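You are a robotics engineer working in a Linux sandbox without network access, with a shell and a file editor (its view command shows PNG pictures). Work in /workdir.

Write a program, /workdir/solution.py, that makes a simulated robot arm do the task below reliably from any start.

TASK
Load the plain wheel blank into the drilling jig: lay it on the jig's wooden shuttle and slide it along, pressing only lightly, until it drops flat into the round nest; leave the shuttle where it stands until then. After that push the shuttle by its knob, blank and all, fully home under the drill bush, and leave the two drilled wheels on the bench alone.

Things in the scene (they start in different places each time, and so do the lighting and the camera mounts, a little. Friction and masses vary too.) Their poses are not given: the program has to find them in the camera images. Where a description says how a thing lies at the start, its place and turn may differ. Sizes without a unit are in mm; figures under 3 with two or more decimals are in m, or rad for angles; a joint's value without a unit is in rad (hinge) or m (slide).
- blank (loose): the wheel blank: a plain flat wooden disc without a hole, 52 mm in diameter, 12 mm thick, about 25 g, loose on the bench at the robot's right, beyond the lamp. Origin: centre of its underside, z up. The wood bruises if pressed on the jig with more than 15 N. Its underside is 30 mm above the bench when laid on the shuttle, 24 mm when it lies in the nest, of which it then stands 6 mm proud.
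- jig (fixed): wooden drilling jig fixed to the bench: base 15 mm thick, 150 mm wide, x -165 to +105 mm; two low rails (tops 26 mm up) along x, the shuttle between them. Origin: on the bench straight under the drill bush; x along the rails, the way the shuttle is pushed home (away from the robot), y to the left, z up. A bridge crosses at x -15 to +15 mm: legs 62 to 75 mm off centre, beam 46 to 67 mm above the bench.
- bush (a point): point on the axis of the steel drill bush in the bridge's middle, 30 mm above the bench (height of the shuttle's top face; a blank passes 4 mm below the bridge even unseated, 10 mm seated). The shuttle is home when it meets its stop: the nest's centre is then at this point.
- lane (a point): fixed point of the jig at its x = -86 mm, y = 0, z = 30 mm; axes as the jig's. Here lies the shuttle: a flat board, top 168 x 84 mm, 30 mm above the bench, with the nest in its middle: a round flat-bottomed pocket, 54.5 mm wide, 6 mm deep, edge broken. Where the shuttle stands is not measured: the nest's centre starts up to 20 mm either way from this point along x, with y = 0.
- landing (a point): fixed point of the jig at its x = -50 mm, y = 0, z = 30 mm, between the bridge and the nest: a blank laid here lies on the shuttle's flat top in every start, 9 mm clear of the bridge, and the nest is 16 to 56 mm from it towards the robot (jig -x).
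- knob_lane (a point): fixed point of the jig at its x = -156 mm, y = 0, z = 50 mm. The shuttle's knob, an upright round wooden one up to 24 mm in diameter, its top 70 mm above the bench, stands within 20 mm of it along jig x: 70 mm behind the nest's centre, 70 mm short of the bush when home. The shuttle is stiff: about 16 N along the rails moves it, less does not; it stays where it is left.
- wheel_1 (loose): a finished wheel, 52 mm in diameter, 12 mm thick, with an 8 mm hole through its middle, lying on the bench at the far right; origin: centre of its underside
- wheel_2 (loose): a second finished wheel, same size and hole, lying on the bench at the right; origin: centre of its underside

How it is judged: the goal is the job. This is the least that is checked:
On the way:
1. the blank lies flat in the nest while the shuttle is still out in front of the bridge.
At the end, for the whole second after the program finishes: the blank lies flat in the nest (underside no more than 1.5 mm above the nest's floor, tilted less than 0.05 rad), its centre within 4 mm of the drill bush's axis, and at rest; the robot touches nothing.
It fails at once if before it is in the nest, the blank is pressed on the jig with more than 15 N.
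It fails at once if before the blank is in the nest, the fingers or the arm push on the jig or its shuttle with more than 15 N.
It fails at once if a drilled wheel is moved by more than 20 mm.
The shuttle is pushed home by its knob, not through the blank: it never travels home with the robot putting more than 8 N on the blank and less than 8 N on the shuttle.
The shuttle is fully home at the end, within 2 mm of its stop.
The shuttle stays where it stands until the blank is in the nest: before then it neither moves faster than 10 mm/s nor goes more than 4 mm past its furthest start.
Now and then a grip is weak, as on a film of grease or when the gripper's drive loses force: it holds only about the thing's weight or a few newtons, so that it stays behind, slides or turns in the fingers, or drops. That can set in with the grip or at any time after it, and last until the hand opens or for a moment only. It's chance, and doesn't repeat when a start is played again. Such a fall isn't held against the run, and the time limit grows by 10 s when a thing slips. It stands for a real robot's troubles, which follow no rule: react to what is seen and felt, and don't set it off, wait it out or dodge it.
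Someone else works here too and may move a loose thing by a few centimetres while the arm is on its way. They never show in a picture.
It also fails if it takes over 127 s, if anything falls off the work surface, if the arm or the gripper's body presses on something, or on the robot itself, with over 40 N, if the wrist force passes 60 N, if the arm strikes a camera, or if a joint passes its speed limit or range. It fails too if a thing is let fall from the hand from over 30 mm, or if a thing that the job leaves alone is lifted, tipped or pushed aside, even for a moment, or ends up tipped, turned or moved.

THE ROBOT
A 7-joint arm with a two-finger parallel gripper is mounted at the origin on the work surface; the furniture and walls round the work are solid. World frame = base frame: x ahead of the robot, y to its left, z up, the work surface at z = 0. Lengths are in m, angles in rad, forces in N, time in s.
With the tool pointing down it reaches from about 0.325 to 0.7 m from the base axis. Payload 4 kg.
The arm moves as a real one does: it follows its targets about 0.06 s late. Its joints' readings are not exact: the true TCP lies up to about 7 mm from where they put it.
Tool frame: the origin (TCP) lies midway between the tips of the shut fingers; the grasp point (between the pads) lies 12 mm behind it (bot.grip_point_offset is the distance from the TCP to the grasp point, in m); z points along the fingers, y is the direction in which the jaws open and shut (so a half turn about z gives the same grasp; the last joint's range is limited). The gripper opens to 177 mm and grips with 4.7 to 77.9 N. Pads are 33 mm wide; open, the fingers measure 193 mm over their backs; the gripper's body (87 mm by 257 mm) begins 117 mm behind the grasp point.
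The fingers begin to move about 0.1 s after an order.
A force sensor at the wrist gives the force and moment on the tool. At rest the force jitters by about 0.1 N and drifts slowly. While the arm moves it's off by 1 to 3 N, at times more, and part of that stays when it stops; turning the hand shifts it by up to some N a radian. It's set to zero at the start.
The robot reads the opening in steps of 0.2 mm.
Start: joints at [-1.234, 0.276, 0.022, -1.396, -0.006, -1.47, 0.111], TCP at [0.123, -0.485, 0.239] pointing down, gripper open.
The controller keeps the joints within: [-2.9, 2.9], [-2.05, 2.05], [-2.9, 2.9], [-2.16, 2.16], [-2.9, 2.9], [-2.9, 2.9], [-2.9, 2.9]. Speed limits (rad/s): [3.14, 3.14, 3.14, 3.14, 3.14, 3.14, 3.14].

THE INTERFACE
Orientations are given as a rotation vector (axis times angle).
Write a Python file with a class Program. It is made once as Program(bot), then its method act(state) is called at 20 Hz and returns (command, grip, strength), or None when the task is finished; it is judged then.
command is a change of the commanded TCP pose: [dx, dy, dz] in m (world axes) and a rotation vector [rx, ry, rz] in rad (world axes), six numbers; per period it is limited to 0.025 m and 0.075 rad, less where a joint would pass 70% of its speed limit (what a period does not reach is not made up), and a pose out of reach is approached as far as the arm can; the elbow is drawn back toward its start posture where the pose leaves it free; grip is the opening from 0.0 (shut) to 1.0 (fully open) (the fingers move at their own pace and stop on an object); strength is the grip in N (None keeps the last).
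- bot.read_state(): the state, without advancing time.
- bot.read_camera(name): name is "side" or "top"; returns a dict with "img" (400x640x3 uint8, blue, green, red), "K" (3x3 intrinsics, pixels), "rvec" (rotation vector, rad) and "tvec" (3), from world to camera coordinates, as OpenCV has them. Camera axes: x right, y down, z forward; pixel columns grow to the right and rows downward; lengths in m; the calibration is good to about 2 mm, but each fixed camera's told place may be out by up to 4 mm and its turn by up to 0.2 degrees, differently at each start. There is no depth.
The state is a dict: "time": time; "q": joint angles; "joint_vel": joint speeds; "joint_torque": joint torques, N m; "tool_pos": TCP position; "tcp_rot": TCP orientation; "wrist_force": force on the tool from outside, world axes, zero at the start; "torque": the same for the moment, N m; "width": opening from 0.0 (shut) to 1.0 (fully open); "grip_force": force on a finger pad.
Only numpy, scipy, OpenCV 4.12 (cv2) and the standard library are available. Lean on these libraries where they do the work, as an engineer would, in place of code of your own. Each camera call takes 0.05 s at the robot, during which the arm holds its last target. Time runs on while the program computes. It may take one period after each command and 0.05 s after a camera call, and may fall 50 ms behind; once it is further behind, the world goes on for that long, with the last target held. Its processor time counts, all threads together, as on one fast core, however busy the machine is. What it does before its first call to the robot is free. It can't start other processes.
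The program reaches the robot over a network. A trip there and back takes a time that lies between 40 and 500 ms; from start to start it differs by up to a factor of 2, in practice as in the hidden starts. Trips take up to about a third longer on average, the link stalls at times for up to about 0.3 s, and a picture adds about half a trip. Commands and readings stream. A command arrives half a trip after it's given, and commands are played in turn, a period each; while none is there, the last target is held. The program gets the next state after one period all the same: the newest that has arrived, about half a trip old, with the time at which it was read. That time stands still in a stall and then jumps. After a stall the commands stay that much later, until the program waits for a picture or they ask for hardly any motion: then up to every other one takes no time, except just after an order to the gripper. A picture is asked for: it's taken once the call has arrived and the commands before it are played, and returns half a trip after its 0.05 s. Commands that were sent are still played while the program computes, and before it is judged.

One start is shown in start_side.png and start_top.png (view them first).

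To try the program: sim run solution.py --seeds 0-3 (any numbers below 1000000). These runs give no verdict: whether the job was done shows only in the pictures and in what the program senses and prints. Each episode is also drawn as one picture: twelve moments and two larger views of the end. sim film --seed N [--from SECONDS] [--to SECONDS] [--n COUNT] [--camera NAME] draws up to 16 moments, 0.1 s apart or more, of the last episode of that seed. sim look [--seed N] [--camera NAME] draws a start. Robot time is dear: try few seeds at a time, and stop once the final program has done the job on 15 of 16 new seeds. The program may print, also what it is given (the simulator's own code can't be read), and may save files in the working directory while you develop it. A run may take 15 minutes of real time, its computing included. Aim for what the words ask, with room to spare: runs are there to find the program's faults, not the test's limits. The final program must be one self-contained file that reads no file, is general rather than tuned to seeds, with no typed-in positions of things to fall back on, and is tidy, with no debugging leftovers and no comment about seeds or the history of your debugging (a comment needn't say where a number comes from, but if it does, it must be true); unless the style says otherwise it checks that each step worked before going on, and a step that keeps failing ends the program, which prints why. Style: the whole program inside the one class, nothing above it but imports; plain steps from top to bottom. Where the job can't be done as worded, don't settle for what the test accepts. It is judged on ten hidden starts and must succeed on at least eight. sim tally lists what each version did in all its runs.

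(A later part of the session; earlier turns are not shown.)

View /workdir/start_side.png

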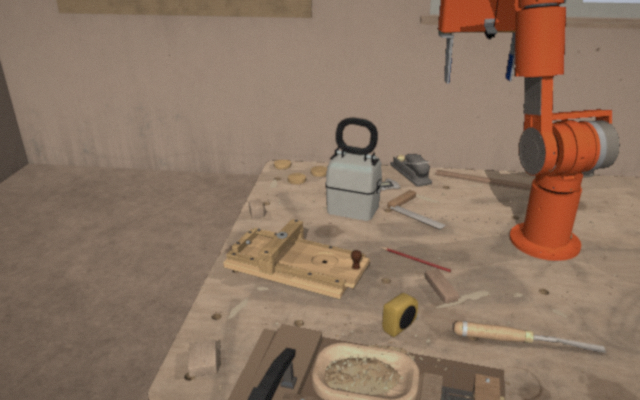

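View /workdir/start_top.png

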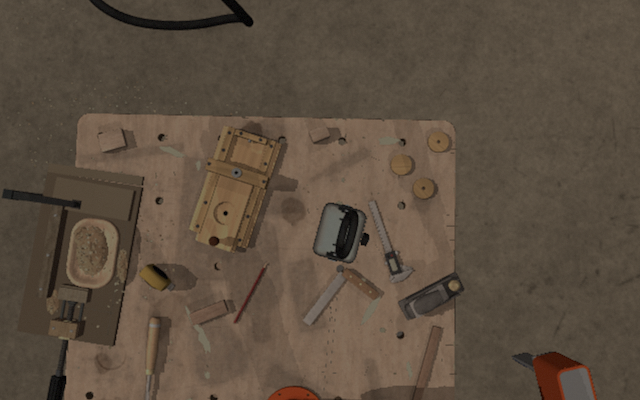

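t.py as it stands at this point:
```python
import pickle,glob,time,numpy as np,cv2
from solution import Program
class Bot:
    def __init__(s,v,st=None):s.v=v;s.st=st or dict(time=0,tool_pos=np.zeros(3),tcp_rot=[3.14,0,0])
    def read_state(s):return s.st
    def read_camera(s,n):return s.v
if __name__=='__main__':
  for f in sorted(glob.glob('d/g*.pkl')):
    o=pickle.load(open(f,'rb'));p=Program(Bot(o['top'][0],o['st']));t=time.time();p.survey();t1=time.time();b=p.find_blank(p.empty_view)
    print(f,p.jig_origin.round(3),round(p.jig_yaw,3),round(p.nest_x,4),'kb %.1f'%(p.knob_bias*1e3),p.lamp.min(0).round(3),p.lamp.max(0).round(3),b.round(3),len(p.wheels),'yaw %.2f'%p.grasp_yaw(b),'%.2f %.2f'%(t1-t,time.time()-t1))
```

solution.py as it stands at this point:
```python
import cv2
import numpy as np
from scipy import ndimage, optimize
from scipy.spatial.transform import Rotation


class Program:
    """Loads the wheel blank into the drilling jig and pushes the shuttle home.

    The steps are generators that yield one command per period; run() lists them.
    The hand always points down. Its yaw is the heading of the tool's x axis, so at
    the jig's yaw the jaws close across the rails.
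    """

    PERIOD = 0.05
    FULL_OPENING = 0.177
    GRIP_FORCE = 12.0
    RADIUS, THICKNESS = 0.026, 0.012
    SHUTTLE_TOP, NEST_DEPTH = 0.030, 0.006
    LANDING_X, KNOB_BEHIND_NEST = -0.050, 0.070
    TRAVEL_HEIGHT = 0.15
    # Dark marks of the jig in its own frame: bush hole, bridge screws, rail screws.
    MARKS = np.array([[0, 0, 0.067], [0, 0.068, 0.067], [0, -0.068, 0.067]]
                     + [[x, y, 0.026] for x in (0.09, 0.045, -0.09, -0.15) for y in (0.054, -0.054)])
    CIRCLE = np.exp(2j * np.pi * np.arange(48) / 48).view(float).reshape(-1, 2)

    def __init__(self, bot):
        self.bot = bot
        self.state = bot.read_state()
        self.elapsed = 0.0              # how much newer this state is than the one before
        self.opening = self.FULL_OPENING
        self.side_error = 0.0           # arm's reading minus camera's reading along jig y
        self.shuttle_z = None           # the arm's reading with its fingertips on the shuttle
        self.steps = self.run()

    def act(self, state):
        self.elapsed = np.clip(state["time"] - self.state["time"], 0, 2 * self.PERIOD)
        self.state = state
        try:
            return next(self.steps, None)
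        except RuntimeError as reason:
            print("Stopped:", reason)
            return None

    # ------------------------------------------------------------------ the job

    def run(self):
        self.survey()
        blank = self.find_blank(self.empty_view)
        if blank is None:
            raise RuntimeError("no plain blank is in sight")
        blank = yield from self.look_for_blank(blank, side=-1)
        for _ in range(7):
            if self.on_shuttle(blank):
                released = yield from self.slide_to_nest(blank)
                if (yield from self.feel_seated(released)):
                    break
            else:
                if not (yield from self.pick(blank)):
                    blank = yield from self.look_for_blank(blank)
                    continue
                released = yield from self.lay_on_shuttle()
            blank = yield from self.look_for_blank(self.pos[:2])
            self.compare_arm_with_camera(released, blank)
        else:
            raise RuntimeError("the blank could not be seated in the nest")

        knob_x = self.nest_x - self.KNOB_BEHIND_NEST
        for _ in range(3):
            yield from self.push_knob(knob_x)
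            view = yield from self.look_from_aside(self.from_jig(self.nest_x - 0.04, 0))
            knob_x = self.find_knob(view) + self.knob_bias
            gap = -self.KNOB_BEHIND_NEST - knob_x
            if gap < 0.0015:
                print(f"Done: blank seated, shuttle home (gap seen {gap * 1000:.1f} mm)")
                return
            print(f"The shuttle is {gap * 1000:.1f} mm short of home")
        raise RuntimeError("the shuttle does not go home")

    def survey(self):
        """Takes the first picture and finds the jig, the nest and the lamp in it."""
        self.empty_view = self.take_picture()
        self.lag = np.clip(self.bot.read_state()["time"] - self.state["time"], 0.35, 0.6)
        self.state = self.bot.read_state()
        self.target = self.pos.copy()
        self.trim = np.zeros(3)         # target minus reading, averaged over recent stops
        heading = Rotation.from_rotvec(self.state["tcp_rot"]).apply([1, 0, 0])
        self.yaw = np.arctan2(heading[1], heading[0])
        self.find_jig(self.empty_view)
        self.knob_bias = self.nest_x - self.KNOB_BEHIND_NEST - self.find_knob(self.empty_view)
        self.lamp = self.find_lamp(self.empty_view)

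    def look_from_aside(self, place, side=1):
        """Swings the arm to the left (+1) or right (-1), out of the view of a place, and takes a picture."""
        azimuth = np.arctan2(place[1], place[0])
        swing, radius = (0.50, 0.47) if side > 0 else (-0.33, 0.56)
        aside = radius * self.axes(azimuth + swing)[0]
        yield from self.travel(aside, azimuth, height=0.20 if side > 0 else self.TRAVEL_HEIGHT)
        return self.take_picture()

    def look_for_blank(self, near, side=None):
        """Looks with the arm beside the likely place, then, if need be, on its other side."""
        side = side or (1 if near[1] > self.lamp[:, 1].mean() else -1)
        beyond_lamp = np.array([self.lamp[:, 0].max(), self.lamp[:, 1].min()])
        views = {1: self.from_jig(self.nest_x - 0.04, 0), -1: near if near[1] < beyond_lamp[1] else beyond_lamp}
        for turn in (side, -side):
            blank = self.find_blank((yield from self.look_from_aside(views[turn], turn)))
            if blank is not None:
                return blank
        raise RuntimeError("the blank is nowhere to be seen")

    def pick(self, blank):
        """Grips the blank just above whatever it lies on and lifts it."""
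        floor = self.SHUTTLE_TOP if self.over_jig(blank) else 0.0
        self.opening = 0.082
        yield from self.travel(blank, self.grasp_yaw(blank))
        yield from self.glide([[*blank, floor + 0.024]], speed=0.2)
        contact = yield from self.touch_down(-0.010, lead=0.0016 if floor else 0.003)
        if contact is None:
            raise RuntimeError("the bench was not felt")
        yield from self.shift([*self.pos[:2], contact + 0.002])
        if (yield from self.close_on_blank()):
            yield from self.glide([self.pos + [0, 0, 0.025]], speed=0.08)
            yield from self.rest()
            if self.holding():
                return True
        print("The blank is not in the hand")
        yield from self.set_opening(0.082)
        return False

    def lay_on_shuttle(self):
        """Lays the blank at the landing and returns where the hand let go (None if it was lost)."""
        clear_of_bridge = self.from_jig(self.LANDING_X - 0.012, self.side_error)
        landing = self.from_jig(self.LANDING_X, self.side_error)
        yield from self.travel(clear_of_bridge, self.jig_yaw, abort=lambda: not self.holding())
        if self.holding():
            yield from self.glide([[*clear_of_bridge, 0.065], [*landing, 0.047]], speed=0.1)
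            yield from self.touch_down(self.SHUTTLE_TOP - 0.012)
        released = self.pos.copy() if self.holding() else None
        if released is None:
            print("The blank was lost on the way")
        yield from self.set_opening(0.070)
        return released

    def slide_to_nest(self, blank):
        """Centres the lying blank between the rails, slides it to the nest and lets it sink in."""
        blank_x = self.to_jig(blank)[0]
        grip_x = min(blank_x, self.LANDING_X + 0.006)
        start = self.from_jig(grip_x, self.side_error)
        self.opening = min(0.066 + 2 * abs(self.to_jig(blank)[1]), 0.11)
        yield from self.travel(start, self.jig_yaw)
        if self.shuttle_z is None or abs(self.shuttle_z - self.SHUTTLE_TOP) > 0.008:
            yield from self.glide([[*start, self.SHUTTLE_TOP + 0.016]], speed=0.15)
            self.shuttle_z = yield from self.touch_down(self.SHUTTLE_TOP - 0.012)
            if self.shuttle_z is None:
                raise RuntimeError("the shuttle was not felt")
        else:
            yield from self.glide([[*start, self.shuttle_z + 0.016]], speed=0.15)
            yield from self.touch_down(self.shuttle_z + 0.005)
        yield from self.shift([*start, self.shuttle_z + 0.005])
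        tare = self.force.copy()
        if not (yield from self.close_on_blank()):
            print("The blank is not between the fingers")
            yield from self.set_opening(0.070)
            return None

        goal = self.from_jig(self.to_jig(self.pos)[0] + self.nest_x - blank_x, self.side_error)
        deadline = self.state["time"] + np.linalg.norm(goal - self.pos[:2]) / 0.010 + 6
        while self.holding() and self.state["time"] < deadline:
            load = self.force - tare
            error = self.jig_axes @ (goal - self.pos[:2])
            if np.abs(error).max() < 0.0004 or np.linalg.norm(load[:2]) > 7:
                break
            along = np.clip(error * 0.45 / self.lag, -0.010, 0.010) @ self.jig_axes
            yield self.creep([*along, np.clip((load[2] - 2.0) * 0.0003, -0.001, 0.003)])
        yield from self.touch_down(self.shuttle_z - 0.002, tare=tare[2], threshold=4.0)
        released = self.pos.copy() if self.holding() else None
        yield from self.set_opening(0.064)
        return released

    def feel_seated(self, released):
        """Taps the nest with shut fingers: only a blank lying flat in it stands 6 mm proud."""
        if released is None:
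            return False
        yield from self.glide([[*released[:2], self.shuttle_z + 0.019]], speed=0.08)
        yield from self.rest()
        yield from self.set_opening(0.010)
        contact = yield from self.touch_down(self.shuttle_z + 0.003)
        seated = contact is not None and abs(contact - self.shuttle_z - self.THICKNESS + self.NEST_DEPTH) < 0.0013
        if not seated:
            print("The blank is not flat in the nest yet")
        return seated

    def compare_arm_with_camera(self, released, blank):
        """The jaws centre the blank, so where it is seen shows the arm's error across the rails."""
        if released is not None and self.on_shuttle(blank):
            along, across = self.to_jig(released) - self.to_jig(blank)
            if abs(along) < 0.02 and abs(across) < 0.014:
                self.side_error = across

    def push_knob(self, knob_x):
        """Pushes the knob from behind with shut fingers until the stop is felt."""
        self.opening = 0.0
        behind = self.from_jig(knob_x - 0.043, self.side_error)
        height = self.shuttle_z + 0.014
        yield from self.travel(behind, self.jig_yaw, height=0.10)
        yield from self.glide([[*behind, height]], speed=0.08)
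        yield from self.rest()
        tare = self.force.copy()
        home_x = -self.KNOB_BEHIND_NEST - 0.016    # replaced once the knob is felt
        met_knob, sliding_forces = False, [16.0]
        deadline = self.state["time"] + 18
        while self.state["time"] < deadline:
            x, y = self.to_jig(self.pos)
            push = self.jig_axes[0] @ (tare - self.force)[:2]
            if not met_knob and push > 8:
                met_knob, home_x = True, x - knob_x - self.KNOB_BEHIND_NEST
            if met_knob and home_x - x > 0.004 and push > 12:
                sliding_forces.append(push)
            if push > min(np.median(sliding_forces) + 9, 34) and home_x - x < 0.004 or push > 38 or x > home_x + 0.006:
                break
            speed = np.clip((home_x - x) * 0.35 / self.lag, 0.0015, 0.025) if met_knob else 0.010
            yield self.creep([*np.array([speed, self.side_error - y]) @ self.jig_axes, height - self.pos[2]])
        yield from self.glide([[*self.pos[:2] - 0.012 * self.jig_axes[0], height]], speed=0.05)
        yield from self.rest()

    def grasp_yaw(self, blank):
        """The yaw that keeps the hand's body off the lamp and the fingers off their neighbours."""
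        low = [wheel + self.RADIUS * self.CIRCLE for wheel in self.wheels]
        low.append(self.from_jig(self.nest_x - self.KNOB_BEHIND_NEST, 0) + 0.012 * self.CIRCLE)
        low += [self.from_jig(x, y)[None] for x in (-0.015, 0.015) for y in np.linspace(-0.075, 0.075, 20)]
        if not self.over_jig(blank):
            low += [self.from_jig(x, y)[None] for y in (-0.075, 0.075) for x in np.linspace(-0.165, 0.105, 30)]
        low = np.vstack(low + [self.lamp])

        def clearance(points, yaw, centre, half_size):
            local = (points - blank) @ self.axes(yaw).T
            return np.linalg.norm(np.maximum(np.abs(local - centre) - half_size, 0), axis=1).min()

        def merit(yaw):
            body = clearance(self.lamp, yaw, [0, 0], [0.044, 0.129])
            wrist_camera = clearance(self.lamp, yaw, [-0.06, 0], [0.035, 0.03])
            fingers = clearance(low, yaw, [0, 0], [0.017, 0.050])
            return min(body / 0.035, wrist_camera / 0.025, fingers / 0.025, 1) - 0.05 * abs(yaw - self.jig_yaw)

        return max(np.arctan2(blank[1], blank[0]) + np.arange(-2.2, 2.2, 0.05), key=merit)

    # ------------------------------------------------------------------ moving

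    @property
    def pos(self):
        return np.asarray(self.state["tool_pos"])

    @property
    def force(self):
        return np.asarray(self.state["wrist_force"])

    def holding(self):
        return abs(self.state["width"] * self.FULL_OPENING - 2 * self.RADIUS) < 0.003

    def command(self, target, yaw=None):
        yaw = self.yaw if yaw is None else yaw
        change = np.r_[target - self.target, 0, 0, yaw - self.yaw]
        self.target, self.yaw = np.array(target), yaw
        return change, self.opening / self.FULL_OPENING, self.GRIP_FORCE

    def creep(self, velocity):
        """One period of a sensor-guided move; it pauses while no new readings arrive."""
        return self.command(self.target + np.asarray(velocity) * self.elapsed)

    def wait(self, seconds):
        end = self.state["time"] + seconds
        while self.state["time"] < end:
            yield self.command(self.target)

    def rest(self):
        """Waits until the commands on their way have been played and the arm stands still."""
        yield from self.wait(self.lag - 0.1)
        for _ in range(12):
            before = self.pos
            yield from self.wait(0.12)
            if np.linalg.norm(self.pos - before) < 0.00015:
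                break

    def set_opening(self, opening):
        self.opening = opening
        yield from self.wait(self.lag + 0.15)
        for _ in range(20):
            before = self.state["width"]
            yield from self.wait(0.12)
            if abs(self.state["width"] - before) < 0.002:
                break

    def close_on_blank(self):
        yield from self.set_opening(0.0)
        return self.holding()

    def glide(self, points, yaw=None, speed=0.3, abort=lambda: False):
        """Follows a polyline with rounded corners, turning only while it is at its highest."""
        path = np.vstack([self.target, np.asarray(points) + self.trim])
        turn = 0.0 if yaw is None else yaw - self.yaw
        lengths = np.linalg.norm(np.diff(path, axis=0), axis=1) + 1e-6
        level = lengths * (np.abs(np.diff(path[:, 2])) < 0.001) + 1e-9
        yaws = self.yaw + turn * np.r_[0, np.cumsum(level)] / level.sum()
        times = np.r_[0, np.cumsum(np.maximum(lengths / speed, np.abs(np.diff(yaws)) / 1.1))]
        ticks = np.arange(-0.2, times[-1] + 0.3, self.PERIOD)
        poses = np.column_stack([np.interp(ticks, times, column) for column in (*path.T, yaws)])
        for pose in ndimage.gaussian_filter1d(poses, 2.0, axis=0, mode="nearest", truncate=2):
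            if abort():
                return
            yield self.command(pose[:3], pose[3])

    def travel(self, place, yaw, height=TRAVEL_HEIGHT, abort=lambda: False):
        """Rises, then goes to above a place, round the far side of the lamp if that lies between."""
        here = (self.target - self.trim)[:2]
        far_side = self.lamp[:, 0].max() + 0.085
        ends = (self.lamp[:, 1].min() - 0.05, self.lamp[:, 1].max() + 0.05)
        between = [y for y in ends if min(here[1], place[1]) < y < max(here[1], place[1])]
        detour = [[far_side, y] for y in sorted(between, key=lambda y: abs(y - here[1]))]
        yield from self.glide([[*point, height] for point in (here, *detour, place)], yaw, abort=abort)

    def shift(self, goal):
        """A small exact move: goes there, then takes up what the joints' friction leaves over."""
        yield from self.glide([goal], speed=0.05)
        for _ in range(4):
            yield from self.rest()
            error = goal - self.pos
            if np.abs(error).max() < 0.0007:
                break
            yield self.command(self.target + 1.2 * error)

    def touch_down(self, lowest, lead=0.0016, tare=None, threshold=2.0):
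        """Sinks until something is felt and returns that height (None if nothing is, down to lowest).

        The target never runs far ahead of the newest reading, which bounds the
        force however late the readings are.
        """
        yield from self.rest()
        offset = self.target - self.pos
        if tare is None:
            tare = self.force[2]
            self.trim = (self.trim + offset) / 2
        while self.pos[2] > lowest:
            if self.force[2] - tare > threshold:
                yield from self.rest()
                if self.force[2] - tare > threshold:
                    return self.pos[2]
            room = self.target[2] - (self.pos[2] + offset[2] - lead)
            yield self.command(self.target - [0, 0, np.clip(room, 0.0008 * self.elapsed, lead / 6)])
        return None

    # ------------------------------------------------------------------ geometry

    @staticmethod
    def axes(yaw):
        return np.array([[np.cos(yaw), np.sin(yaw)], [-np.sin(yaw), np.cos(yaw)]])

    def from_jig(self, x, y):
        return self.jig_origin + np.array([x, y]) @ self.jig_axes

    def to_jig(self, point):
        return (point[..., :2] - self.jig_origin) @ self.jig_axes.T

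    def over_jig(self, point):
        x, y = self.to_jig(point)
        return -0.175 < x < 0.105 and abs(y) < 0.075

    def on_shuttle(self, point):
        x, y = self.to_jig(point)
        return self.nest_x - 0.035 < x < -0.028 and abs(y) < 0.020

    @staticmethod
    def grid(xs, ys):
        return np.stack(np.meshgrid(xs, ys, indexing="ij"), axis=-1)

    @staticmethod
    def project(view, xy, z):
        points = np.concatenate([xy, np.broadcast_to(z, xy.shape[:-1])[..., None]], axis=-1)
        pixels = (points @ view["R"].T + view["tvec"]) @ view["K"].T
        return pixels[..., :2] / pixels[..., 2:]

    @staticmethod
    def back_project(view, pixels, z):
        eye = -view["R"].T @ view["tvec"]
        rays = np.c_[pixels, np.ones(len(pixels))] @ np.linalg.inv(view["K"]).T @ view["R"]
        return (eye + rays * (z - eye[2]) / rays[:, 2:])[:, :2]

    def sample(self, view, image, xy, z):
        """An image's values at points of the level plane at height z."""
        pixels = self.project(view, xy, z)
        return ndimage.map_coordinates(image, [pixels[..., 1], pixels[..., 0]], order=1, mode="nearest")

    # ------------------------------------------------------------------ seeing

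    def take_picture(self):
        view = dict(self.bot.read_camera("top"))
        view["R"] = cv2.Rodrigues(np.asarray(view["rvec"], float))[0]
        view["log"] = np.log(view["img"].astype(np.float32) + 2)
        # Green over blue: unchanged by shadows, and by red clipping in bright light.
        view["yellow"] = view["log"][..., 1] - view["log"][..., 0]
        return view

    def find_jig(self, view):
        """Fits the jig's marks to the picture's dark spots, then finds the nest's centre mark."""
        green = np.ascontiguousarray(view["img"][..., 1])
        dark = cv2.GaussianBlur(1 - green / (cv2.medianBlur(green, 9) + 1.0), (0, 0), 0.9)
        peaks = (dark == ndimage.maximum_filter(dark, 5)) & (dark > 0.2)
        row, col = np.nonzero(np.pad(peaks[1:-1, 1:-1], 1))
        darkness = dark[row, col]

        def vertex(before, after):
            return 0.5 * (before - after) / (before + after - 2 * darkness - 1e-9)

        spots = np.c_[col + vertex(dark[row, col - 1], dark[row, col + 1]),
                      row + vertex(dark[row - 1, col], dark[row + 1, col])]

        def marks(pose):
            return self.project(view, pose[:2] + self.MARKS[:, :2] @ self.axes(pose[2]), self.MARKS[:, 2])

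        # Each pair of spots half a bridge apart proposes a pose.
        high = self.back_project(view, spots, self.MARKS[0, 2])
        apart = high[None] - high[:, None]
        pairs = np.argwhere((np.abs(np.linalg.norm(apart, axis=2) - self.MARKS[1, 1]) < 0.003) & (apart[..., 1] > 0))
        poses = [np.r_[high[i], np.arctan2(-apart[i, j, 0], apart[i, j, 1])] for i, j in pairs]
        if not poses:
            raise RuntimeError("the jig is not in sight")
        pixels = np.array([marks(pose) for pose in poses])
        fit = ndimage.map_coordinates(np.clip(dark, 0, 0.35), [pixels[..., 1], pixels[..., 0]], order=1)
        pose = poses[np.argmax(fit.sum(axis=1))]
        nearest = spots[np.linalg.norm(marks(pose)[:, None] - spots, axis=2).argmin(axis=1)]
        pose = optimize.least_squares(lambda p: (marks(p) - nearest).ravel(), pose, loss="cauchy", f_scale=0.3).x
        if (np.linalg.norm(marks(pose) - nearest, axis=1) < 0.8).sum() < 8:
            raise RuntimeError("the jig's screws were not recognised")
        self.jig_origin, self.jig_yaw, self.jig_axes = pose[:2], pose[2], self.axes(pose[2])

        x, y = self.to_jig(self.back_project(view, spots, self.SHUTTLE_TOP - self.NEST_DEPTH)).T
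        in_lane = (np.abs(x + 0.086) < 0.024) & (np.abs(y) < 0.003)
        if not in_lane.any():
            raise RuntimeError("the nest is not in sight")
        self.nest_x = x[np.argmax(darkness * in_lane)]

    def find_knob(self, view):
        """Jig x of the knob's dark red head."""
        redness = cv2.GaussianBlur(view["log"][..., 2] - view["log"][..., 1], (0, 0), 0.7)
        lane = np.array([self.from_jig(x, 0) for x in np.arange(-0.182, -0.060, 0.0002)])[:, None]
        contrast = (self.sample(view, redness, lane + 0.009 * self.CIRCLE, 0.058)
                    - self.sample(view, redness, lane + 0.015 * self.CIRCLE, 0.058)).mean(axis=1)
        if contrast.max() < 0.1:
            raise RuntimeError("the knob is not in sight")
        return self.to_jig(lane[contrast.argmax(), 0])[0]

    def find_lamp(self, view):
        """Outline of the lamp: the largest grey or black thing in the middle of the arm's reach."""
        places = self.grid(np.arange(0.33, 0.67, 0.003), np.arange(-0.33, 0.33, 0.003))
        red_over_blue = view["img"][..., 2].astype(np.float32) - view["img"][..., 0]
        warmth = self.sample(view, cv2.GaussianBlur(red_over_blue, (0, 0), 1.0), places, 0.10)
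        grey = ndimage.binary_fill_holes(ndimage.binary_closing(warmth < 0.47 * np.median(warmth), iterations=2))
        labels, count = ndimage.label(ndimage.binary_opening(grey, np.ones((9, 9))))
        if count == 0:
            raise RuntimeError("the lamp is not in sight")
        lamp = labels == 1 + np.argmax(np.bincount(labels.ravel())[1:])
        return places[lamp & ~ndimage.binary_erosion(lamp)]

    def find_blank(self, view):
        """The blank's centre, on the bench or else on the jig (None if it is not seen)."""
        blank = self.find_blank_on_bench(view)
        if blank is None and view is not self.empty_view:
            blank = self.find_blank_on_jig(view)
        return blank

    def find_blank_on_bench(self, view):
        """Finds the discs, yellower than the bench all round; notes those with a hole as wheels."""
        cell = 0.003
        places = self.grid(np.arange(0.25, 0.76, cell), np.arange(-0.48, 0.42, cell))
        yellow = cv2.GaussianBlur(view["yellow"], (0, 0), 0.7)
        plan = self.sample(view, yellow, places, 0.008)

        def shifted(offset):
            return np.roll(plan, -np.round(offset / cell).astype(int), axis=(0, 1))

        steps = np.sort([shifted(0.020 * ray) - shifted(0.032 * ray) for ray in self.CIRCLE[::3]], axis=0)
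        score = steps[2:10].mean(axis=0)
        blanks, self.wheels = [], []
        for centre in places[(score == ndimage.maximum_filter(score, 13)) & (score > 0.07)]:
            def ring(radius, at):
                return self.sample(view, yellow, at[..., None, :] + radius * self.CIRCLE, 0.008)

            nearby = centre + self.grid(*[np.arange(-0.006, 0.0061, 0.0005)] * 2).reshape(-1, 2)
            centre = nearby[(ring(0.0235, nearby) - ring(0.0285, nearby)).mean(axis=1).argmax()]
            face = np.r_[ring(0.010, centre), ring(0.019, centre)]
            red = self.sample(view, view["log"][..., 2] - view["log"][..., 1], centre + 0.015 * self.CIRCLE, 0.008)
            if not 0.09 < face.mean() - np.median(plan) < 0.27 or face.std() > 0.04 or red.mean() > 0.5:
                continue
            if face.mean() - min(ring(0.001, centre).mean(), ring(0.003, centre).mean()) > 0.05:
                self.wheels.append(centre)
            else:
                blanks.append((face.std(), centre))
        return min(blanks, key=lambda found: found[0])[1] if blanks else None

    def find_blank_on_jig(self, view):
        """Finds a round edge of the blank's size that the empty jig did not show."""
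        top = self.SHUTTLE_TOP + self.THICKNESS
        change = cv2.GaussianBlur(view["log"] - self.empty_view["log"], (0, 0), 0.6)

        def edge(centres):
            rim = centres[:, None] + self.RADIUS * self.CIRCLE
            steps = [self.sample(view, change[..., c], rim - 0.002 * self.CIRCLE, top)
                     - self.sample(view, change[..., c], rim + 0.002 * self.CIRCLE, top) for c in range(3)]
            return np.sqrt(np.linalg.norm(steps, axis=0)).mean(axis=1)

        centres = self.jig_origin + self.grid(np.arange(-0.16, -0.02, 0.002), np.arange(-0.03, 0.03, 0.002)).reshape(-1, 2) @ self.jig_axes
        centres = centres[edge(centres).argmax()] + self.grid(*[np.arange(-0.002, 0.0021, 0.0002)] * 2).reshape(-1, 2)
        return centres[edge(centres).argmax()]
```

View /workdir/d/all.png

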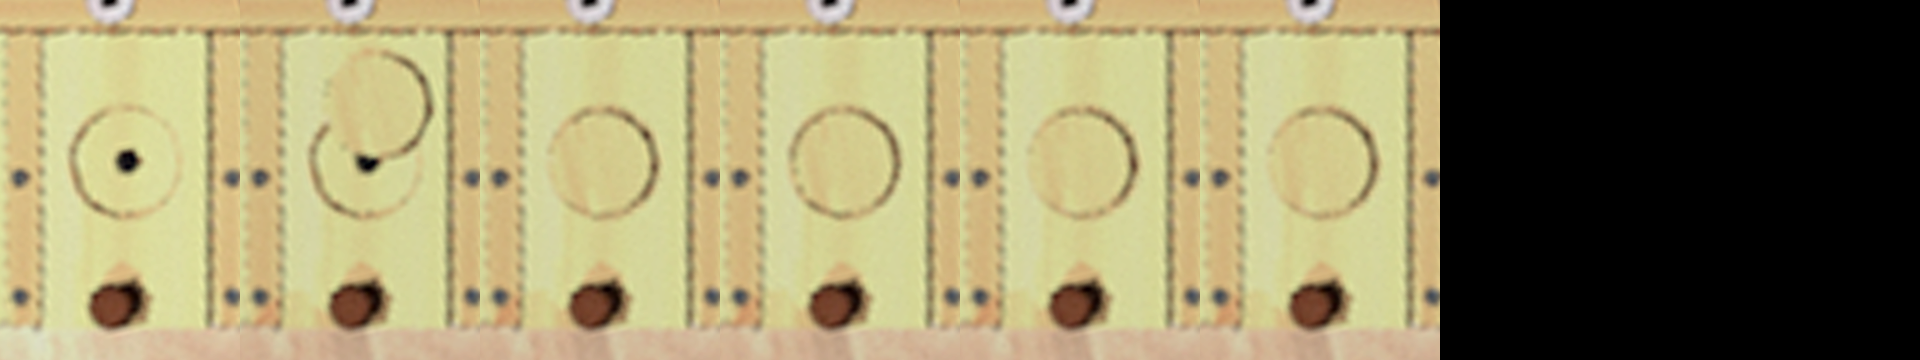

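```bash
cd /workdir; cp $(ls -t d/r_*|head -1) d/k_4a.pkl; python3 - <<'E'
s=open('solution.py').read()
s=s.replace("from scipy import ndimage, optimize","from scipy import ndimage, optimize, special")
a=s.index('    def find_blank_on_jig')
s=s[:a]+'''    def find_blank_on_jig(self, view):
        """Finds a round edge of the blank's size that the empty jig did not show."""
        top = self.SHUTTLE_TOP + self.THICKNESS
        change = cv2.GaussianBlur(view["log"] - self.empty_view["log"], (0, 0), 0.6)
        centres = self.grid(np.arange(-0.16, 0.09, 0.0025), np.arange(-0.08, 0.081, 0.0025)).reshape(-1, 2)
        centres = self.jig_origin + centres @ self.jig_axes
        rays = self.CIRCLE[::2]
        inner, outer = (self.project(view, centres[:, None] + radius * rays, top).astype(np.float32)
                        for radius in (self.RADIUS - 0.0025, self.RADIUS + 0.0025))
        step = cv2.remap(change, inner, None, cv2.INTER_LINEAR) - cv2.remap(change, outer, None, cv2.INTER_LINEAR)
        strength = np.abs(step[..., 1]) + 2 * np.abs(np.diff(step, axis=2)).sum(axis=2)
        score = np.log(np.clip(strength, 0.03, 0.2)).mean(axis=1)
        self.dbg = np.exp(score.max()), np.exp(score[np.linalg.norm(centres - centres[score.argmax()], axis=1) > 0.015].max())
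        return self.fit_blank(view, centres[score.argmax()])

    def fit_blank(self, view, guess):
        """Refines the centre by painting the blank's face, wall and shadow over the empty jig."""
        sunk = np.linalg.norm(guess - self.from_jig(self.nest_x, 0)) < 0.008
        top = self.SHUTTLE_TOP + self.THICKNESS - (0.004 if sunk else 0)
        window = self.grid(*[np.arange(-16, 17)] * 2).reshape(-1, 2)
        pixels = np.round(self.project(view, guess, top)).astype(int) + window[np.linalg.norm(window, axis=1) < 16.5]
        on_face, on_floor = (self.back_project(view, pixels, z) - guess for z in (top, self.SHUTTLE_TOP))
        seen, empty = (v["img"][pixels[:, 1], pixels[:, 0]].astype(float) for v in (view, self.empty_view))
        # Two colour differences, and brightness with less weight: grain and shadows disturb it.
        mix = np.array([[0, -1, 1], [-1, 1, 0], [0, 0.3, 0]]).T / np.median(empty, axis=0)[:, None]
        seen, empty = seen @ mix, empty @ mix

        def disc(points, centre):
            return special.ndtr((self.RADIUS - np.linalg.norm(points - centre, axis=1)) / 0.0016)

        def misfit(millimetres):
            centre, shadow_offset = millimetres.reshape(2, 2) / 1000
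            face = disc(on_face, centre)
            body = np.maximum(face, disc(on_floor, centre))
            shadow = np.maximum(disc(on_floor, centre + shadow_offset), body) - body
            residuals = [0.002 * millimetres[2:]]
            for channel in range(3):
                behind = empty[:, channel] * (1 - body)
                paint = np.c_[behind, 1 - body, shadow, face, body - face, (body - face)[:, None] * on_face]
                residuals.append(seen[:, channel] - paint @ np.linalg.lstsq(paint, seen[:, channel], rcond=None)[0])
            return np.concatenate(residuals)

        fits = [optimize.least_squares(misfit, np.r_[-0.3 * offset, offset], loss="soft_l1", f_scale=0.02,
                                       max_nfev=12, xtol=1e-2) for offset in 5 * self.CIRCLE[::12]]
        self.dbg2 = [(f.x.round(1).tolist(), round(f.cost, 3)) for f in fits]
        return guess + min(fits, key=lambda fit: fit.cost).x[:2] / 1000
'''
a=s.index('    def pick(');b=s.index('    def compare_arm')
s=s[:a]+'''    def pick(self, blank):
        """Grips the blank just above whatever it lies on and lifts it."""
        on_jig = self.over_jig(blank)
        floor = self.SHUTTLE_TOP if on_jig else 0.0
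        self.opening = 0.082
        yield from self.travel(blank, self.grasp_yaw(blank))
        yield from self.glide([[*blank, floor + 0.022]], speed=0.2)
        contact = yield from self.touch_down(-0.010, lead=0.0018 if on_jig else 0.004)
        if contact is None:
            raise RuntimeError("the bench was not felt")
        yield from self.glide([[*self.pos[:2], contact + 0.004]], speed=0.05)
        yield from self.rest()
        if (yield from self.close_on_blank()):
            self.grip_height = self.pos[2] if not on_jig else 0.010
            yield from self.glide([self.pos + [0, 0, 0.022]], speed=0.08)
            yield from self.wait(self.lag)
            if self.holding():
                return True
        print("The blank is not in the hand")
        yield from self.set_opening(0.082)
        return False

    def lay_on_shuttle(self):
        """Lays the blank at the landing and returns where the hand let go (None if it was lost)."""
        clear_of_bridge = self.from_jig(self.LANDING_X - 0.012, self.side_error)
        landing = self.from_jig(self.LANDING_X, self.side_error)
        above = self.SHUTTLE_TOP + self.grip_height + 0.009
        yield from self.travel(clear_of_bridge, self.jig_yaw, abort=lambda: not self.holding())
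        if self.holding():
            yield from self.glide([[*clear_of_bridge, above + 0.025]], speed=0.2)
            yield from self.glide([[*landing, above]], speed=0.05)
            yield from self.touch_down(self.SHUTTLE_TOP - 0.010)
        released = self.pos.copy() if self.holding() else None
        yield from self.set_opening(0.064)
        if released is None:
            print("The blank was lost on the way")
        elif self.shuttle_z is None:
            yield from self.feel_shuttle()
        return released

    def feel_shuttle(self):
        """Takes the height of the shuttle's top with the fingertips, either side of the blank."""
        contact = yield from self.touch_down(self.SHUTTLE_TOP - 0.010)
        if contact is not None and abs(contact - self.SHUTTLE_TOP) < 0.008:
            self.shuttle_z = contact

    def slide_to_nest(self, blank):
        """Slides the lying blank to the nest, pressing lightly; returns where the hand let go."""
        blank_x, blank_y = self.to_jig(blank)
        start = self.from_jig(min(blank_x, self.LANDING_X + 0.006), blank_y + self.side_error)
        self.opening = 0.072
        yield from self.travel(start, self.jig_yaw, height=0.10)
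        if self.shuttle_z is None:
            yield from self.glide([[*start, self.SHUTTLE_TOP + 0.020]], speed=0.15)
            yield from self.feel_shuttle()
            if self.shuttle_z is None:
                print("The shuttle was not felt")
                return None
            yield from self.glide([[*start, self.shuttle_z + 0.005]], speed=0.05)
        else:
            yield from self.glide([[*start, self.shuttle_z + 0.015]], speed=0.15)
            yield from self.touch_down(self.shuttle_z + 0.006)
        yield from self.rest()
        tare = self.force.copy()
        if not (yield from self.close_on_blank()):
            print("The blank is not between the fingers")
            yield from self.set_opening(0.072)
            return None

        goal = self.from_jig(self.to_jig(self.pos)[0] + self.nest_x - blank_x, self.side_error)
        deadline = self.state["time"] + np.linalg.norm(goal - self.pos[:2]) / 0.010 + 6
        while self.holding() and self.state["time"] < deadline:
            load = self.force - tare
            error = self.jig_axes @ (goal - self.pos[:2])
            if np.abs(error).max() < 0.0005 or np.linalg.norm(load[:2]) > 7:
                break
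            along = np.clip(error * 0.45 / self.lag, -0.010, 0.010) @ self.jig_axes
            yield self.creep([*along, np.clip((load[2] - 2.0) * 0.0003, -0.001, 0.003)])
        yield from self.touch_down(self.shuttle_z + 0.0025, tare=tare[2] + 2.0)
        released = self.pos.copy() if self.holding() else None
        yield from self.set_opening(0.064)
        return released

    def feel_seated(self, released):
        """Taps the nest with shut fingers: only a blank lying flat in it stands 6 mm proud."""
        if released is None:
            return False
        yield from self.glide([[*released[:2], self.shuttle_z + 0.016]], speed=0.08)
        yield from self.rest()
        yield from self.set_opening(0.010)
        contact = yield from self.touch_down(self.shuttle_z + 0.003)
        seated = contact is not None and abs(contact - self.shuttle_z - self.THICKNESS + self.NEST_DEPTH) < 0.0013
        if not seated:
            print("The blank is not flat in the nest yet")
        return seated

'''+s[b:]
a=s.index('    def shift(');b=s.index('    def touch_down')
s=s[:a]+s[b:]
s=s.replace("lead=0.0016, tare=None, threshold=2.0)","lead=0.0018, tare=None)").replace("tare > threshold","tare > 2.0").replace("self.trim = (self.trim + offset) / 2","self.trim = offset")
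s=s.replace("# target minus reading, averaged over recent stops","# target minus reading at a recent stop")
s=s.replace("< 0.00015:","< 0.00025:")
s=s.replace("        self.shuttle_z = None ","        self.grip_height = 0.0          # the arm's reading when it gripped the blank on the bench\n        self.shuttle_z = None ")
open('solution.py','w').write(s)
E
cat > t3.py <<'E'
from t import *
import sys
for f in sys.argv[1:]:
    d=pickle.load(open(f,'rb'));p=Program(Bot(d['pics'][0]));p.survey();print(f,'nest %.1f'%(p.nest_x*1e3))
    for v in d['pics'][1:]:
        p.bot.v=v;w=p.take_picture();t=time.process_time();b=p.find_blank_on_jig(w)
        print('  ',None if b is None else (p.to_jig(b)*1e3).round(1),np.round(p.dbg,3),p.dbg2,'%.2f'%(time.process_time()-t))
E
python3 t3.py d/k_4a.pkl; python3 mkdev.py;  sim run dev.py --seeds 1,5,11
```

```text
d/k_4a.pkl nest -81.1
   [-104.9   13.6] [0.043 0.042] [([23.0, 0.0, -0.1, 3.1], np.float64(0.299)), ([27.0, -5.9, -5.6, 8.2], np.float64(0.27)), ([27.1, -5.5, -33.7, 0.3], np.float64(0.271)), ([24.1, -2.5, -3.2, -2.4], np.float64(0.294))] 0.31
   [-52.9  -7.5] [0.169 0.077] [([2.1, -0.5, 2.5, 0.2], np.float64(0.15)), ([2.4, -0.6, -1.6, 1.7], np.float64(0.157)), ([2.4, -0.6, -1.5, 1.5], np.float64(0.157)), ([2.3, -0.7, 1.3, 1.6], np.float64(0.152))] 0.21
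   [-81.6   0.1] [0.169 0.066] [([-0.2, 5.3, 0.5, 1.6], np.float64(0.133)), ([-0.2, 5.3, 0.7, 1.5], np.float64(0.133)), ([-0.3, 5.4, -0.2, 1.6], np.float64(0.137)), ([-0.3, 5.0, -0.0, -0.6], np.float64(0.136))] 0.22
   [-81.4  -0.9] [0.163 0.066] [([-0.4, 4.1, 0.0, -0.1], np.float64(0.137)), ([-0.3, 4.3, 0.4, 1.8], np.float64(0.13)), ([-0.6, 4.3, -0.1, 1.8], np.float64(0.133)), ([-0.5, 3.7, -0.0, -0.7], np.float64(0.133))] 0.27
   [-81.6   0.6] [0.176 0.066] [([-0.1, 5.9, 0.8, 1.1], np.float64(0.133)), ([-0.1, 5.9, 0.6, 1.3], np.float64(0.133)), ([-0.2, 5.9, -0.2, 1.8], np.float64(0.135)), ([-0.1, 5.6, -0.1, -1.1], np.float64(0.135))] 0.23
   [-81.5   0.4] [0.176 0.066] [([-0.3, 5.6, -0.3, 1.7], np.float64(0.136)), ([-0.1, 5.6, 0.4, 1.5], np.float64(0.134)), ([-0.3, 5.6, -0.7, 1.8], np.float64(0.136)), ([-0.2, 5.3, -0.0, -0.3], np.float64(0.135))] 0.23
seed 1: ran (70.69 s, 0.2 s of it while the program computed)
  peaks (forces smoothed over 0.04 s; joint_speed as a share of its limit): {'wrist_N': 27.93, 'joint_speed': 0.45}
  printed:
       blank (array([ 0.543 , -0.2365]), array([-153.4, -355.5])) nest -93.3 wheels [[0.603, -0.337], [0.691, -0.279]] cpu 0.09
    0.0 ['look_for_blank'] [-621.2 -482.8] 236.9 side 0.0 sz None w 177.0
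       blank (array([ 0.543 , -0.2365]), array([-153.4, -355.5])) nest -93.3 wheels [[0.603, -0.337], [0.691, -0.279]] cpu 0.12
    2.2 ['pick'] [-331.5 -457.6] 151.7 side 0.0 sz None w 177.0
    14.0 ['lay_on_shuttle'] [-156.7 -356.5] 25.7 side 0.0 sz None w 51.4
    26.4 ['look_for_blank'] [-50.   -0.1] 29.2 side 0.0 sz 29.2 w 64.1
       blank (array([0.5433, 0.1324]), array([-55.3,   0.1])) nest -93.3 wheels [[0.603, -0.337], [0.691, -0.279]] cpu 0.31
    28.4 ['slide_to_nest'] [-174.5  197.1] 200.7 side -0.3 sz 29.2 w 64.1
    43.4 ['feel_seated'] [-93.5  -0.3] 30.0 side -0.3 sz 29.2 w 64.1
    49.6 ['push_knob'] [-93.1   0.1] 35.2 side -0.3 sz 29.2 w 9.9
    67.0 ['look_from_aside'] [-1.04e+02  1.00e-01] 43.3 side -0.3 sz 29.2 w 0.6
    Done: blank seated, shuttle home (gap seen -0.1 mm)
    68.9 [] [-186.5  207.8] 201.3 side -0.3 sz 29.2 w 0.6
    /workdir/d/r_596_146.pkl lag 0.35
seed 5: ran (128.58 s, 0.97 s of it while the program computed)
  peaks (forces smoothed over 0.04 s; joint_speed as a share of its limit): {'wrist_N': 36.51, 'joint_speed': 0.25}
  printed:
       blank (array([ 0.6385, -0.1215]), array([  84.5, -260. ])) nest -103.4 wheels [[0.612, -0.351], [0.694, -0.335]] cpu 0.06
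    0.0 ['look_for_blank'] [-377.1 -685.1] 236.9 side 0.0 sz None w 177.0
       blank (array([ 0.6385, -0.1215]), array([  84.5, -260. ])) nest -103.4 wheels [[0.612, -0.351], [0.694, -0.335]] cpu 0.15
    2.5 ['pick'] [ -92.1 -501.9] 151.8 side 0.0 sz None w 177.0
    13.7 ['lay_on_shuttle'] [  82.2 -261.9] 25.6 side 0.0 sz None w 51.4
    24.6 ['look_for_blank'] [-49.1  -5.8] 29.3 side 0.0 sz 29.3 w 63.9
       blank (array([0.5446, 0.1429]), array([-42.9,  -9.9])) nest -103.4 wheels [[0.612, -0.351], [0.694, -0.335]] cpu 0.32
    26.8 ['slide_to_nest'] [-297.3  169.1] 196.9 side 10.1 sz 29.3 w 64.1
    47.3 ['feel_seated'] [-104.2   10.5] 32.8 side 10.1 sz 29.3 w 64.1
    The blank is not flat in the nest yet
    52.8 ['look_for_blank'] [-104.4    9.6] 40.1 side 10.1 sz 29.3 w 9.9
       blank (array([0.4859, 0.1605]), array([-103.3,   -0.2])) nest -103.4 wheels [[0.612, -0.351], [0.694, -0.335]] cpu 0.31
    54.7 ['slide_to_nest'] [-249.6  126.5] 199.6 side 10.2 sz 29.3 w 9.9
    The blank is not between the fingers
    65.2 ['look_for_blank'] [-103.2    9.7] 34.0 side 10.2 sz 29.3 w 72.0
       blank (array([0.4854, 0.1601]), array([-103.8,   -0.6])) nest -103.4 wheels [[0.612, -0.351], [0.694, -0.335]] cpu 0.28
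    67.2 ['slide_to_nest'] [-295.6  162.8] 201.8 side 10.2 sz 29.3 w 72.0
    The blank is not between the fingers
    79.7 ['look_for_blank'] [-101.8  -10.1] 36.1 side 10.2 sz 29.3 w 56.9
       blank (array([0.4858, 0.1613]), array([-103.6,    0.6])) nest -103.4 wheels [[0.612, -0.351], [0.694, -0.335]] cpu 0.24
    81.6 ['slide_to_nest'] [-295.9  163.4] 200.0 side 10.2 sz 29.3 w 72.0
    The blank is not between the fingers
    94.2 ['look_for_blank'] [-103.2   10.8] 33.9 side 10.2 sz 29.3 w 72.0
       blank (array([0.4858, 0.1605]), array([-103.4,   -0.2])) nest -103.4 wheels [[0.612, -0.351], [0.694, -0.335]] cpu 0.28
    96.1 ['slide_to_nest'] [-296.8  164.5] 202.0 side 10.2 sz 29.3 w 72.0
    The blank is not between the fingers
    109.3 ['look_for_blank'] [-100.7  -10.9] 36.2 side 10.2 sz 29.3 w 57.5
       blank (array([0.486, 0.161]), array([-103.3,    0.4])) nest -103.4 wheels [[0.612, -0.351], [0.694, -0.335]] cpu 0.28
    111.3 ['slide_to_nest'] [-290.   158.8] 199.9 side 10.2 sz 29.3 w 72.0
    The blank is not between the fingers
    124.6 ['look_for_blank'] [-102.5    9.5] 34.2 side 10.2 sz 29.3 w 72.0
       blank (array([0.4846, 0.161 ]), array([-104.7,    0.2])) nest -103.4 wheels [[0.612, -0.351], [0.694, -0.335]] cpu 0.32
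    Stopped: the blank could not be seated in the nest
    126.6 [] [-294.3  163. ] 202.0 side 10.2 sz 29.3 w 72.0
    /workdir/d/r_588_147.pkl lag 0.45
seed 11: ran (71.58 s, 0.17 s of it while the program computed)
  peaks (forces smoothed over 0.04 s; joint_speed as a share of its limit): {'wrist_N': 31.65, 'joint_speed': 0.5}
  printed:
       blank (array([ 0.5905, -0.1925]), array([ 149.3, -350.4])) nest -100.0 wheels [[0.513, -0.338], [0.67, -0.324]] cpu 0.07
    0.0 ['look_for_blank'] [-215.6 -759.6] 236.9 side 0.0 sz None w 177.0
       blank (array([ 0.5905, -0.1925]), array([ 149.3, -350.4])) nest -100.0 wheels [[0.67, -0.324]] cpu 0.11
    2.4 ['pick'] [  27.5 -548.8] 151.8 side 0.0 sz None w 177.0
    12.6 ['lay_on_shuttle'] [ 144.9 -353.1] 22.5 side 0.0 sz None w 51.4
    23.5 ['look_for_blank'] [-49.7  -5.7] 29.4 side 0.0 sz 29.4 w 63.9
       blank (array([0.4892, 0.1928]), array([-55.7,  -8.9])) nest -100.0 wheels [[0.513, -0.338], [0.67, -0.324]] cpu 0.27
    25.6 ['slide_to_nest'] [-309.9  113.5] 197.5 side 9.2 sz 29.4 w 64.1
    46.0 ['feel_seated'] [-100.8    9.2] 30.2 side 9.2 sz 29.4 w 64.1
    52.7 ['push_knob'] [-100.6    9.8] 35.3 side 9.2 sz 29.4 w 9.9
    67.7 ['look_from_aside'] [-104.2    9.8] 43.4 side 9.2 sz 29.4 w 0.6
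    Done: blank seated, shuttle home (gap seen -0.0 mm)
    69.6 [] [-299.   101.6] 201.4 side 9.2 sz 29.4 w 0.6
    /workdir/d/r_545_185.pkl lag 0.35
seed 1 drawn, picture: /workdir/pics/film_19_1.png
seed 5 drawn, picture: /workdir/pics/film_19_5.png
seed 11 drawn, picture: /workdir/pics/film_19_11.png
3 run
```

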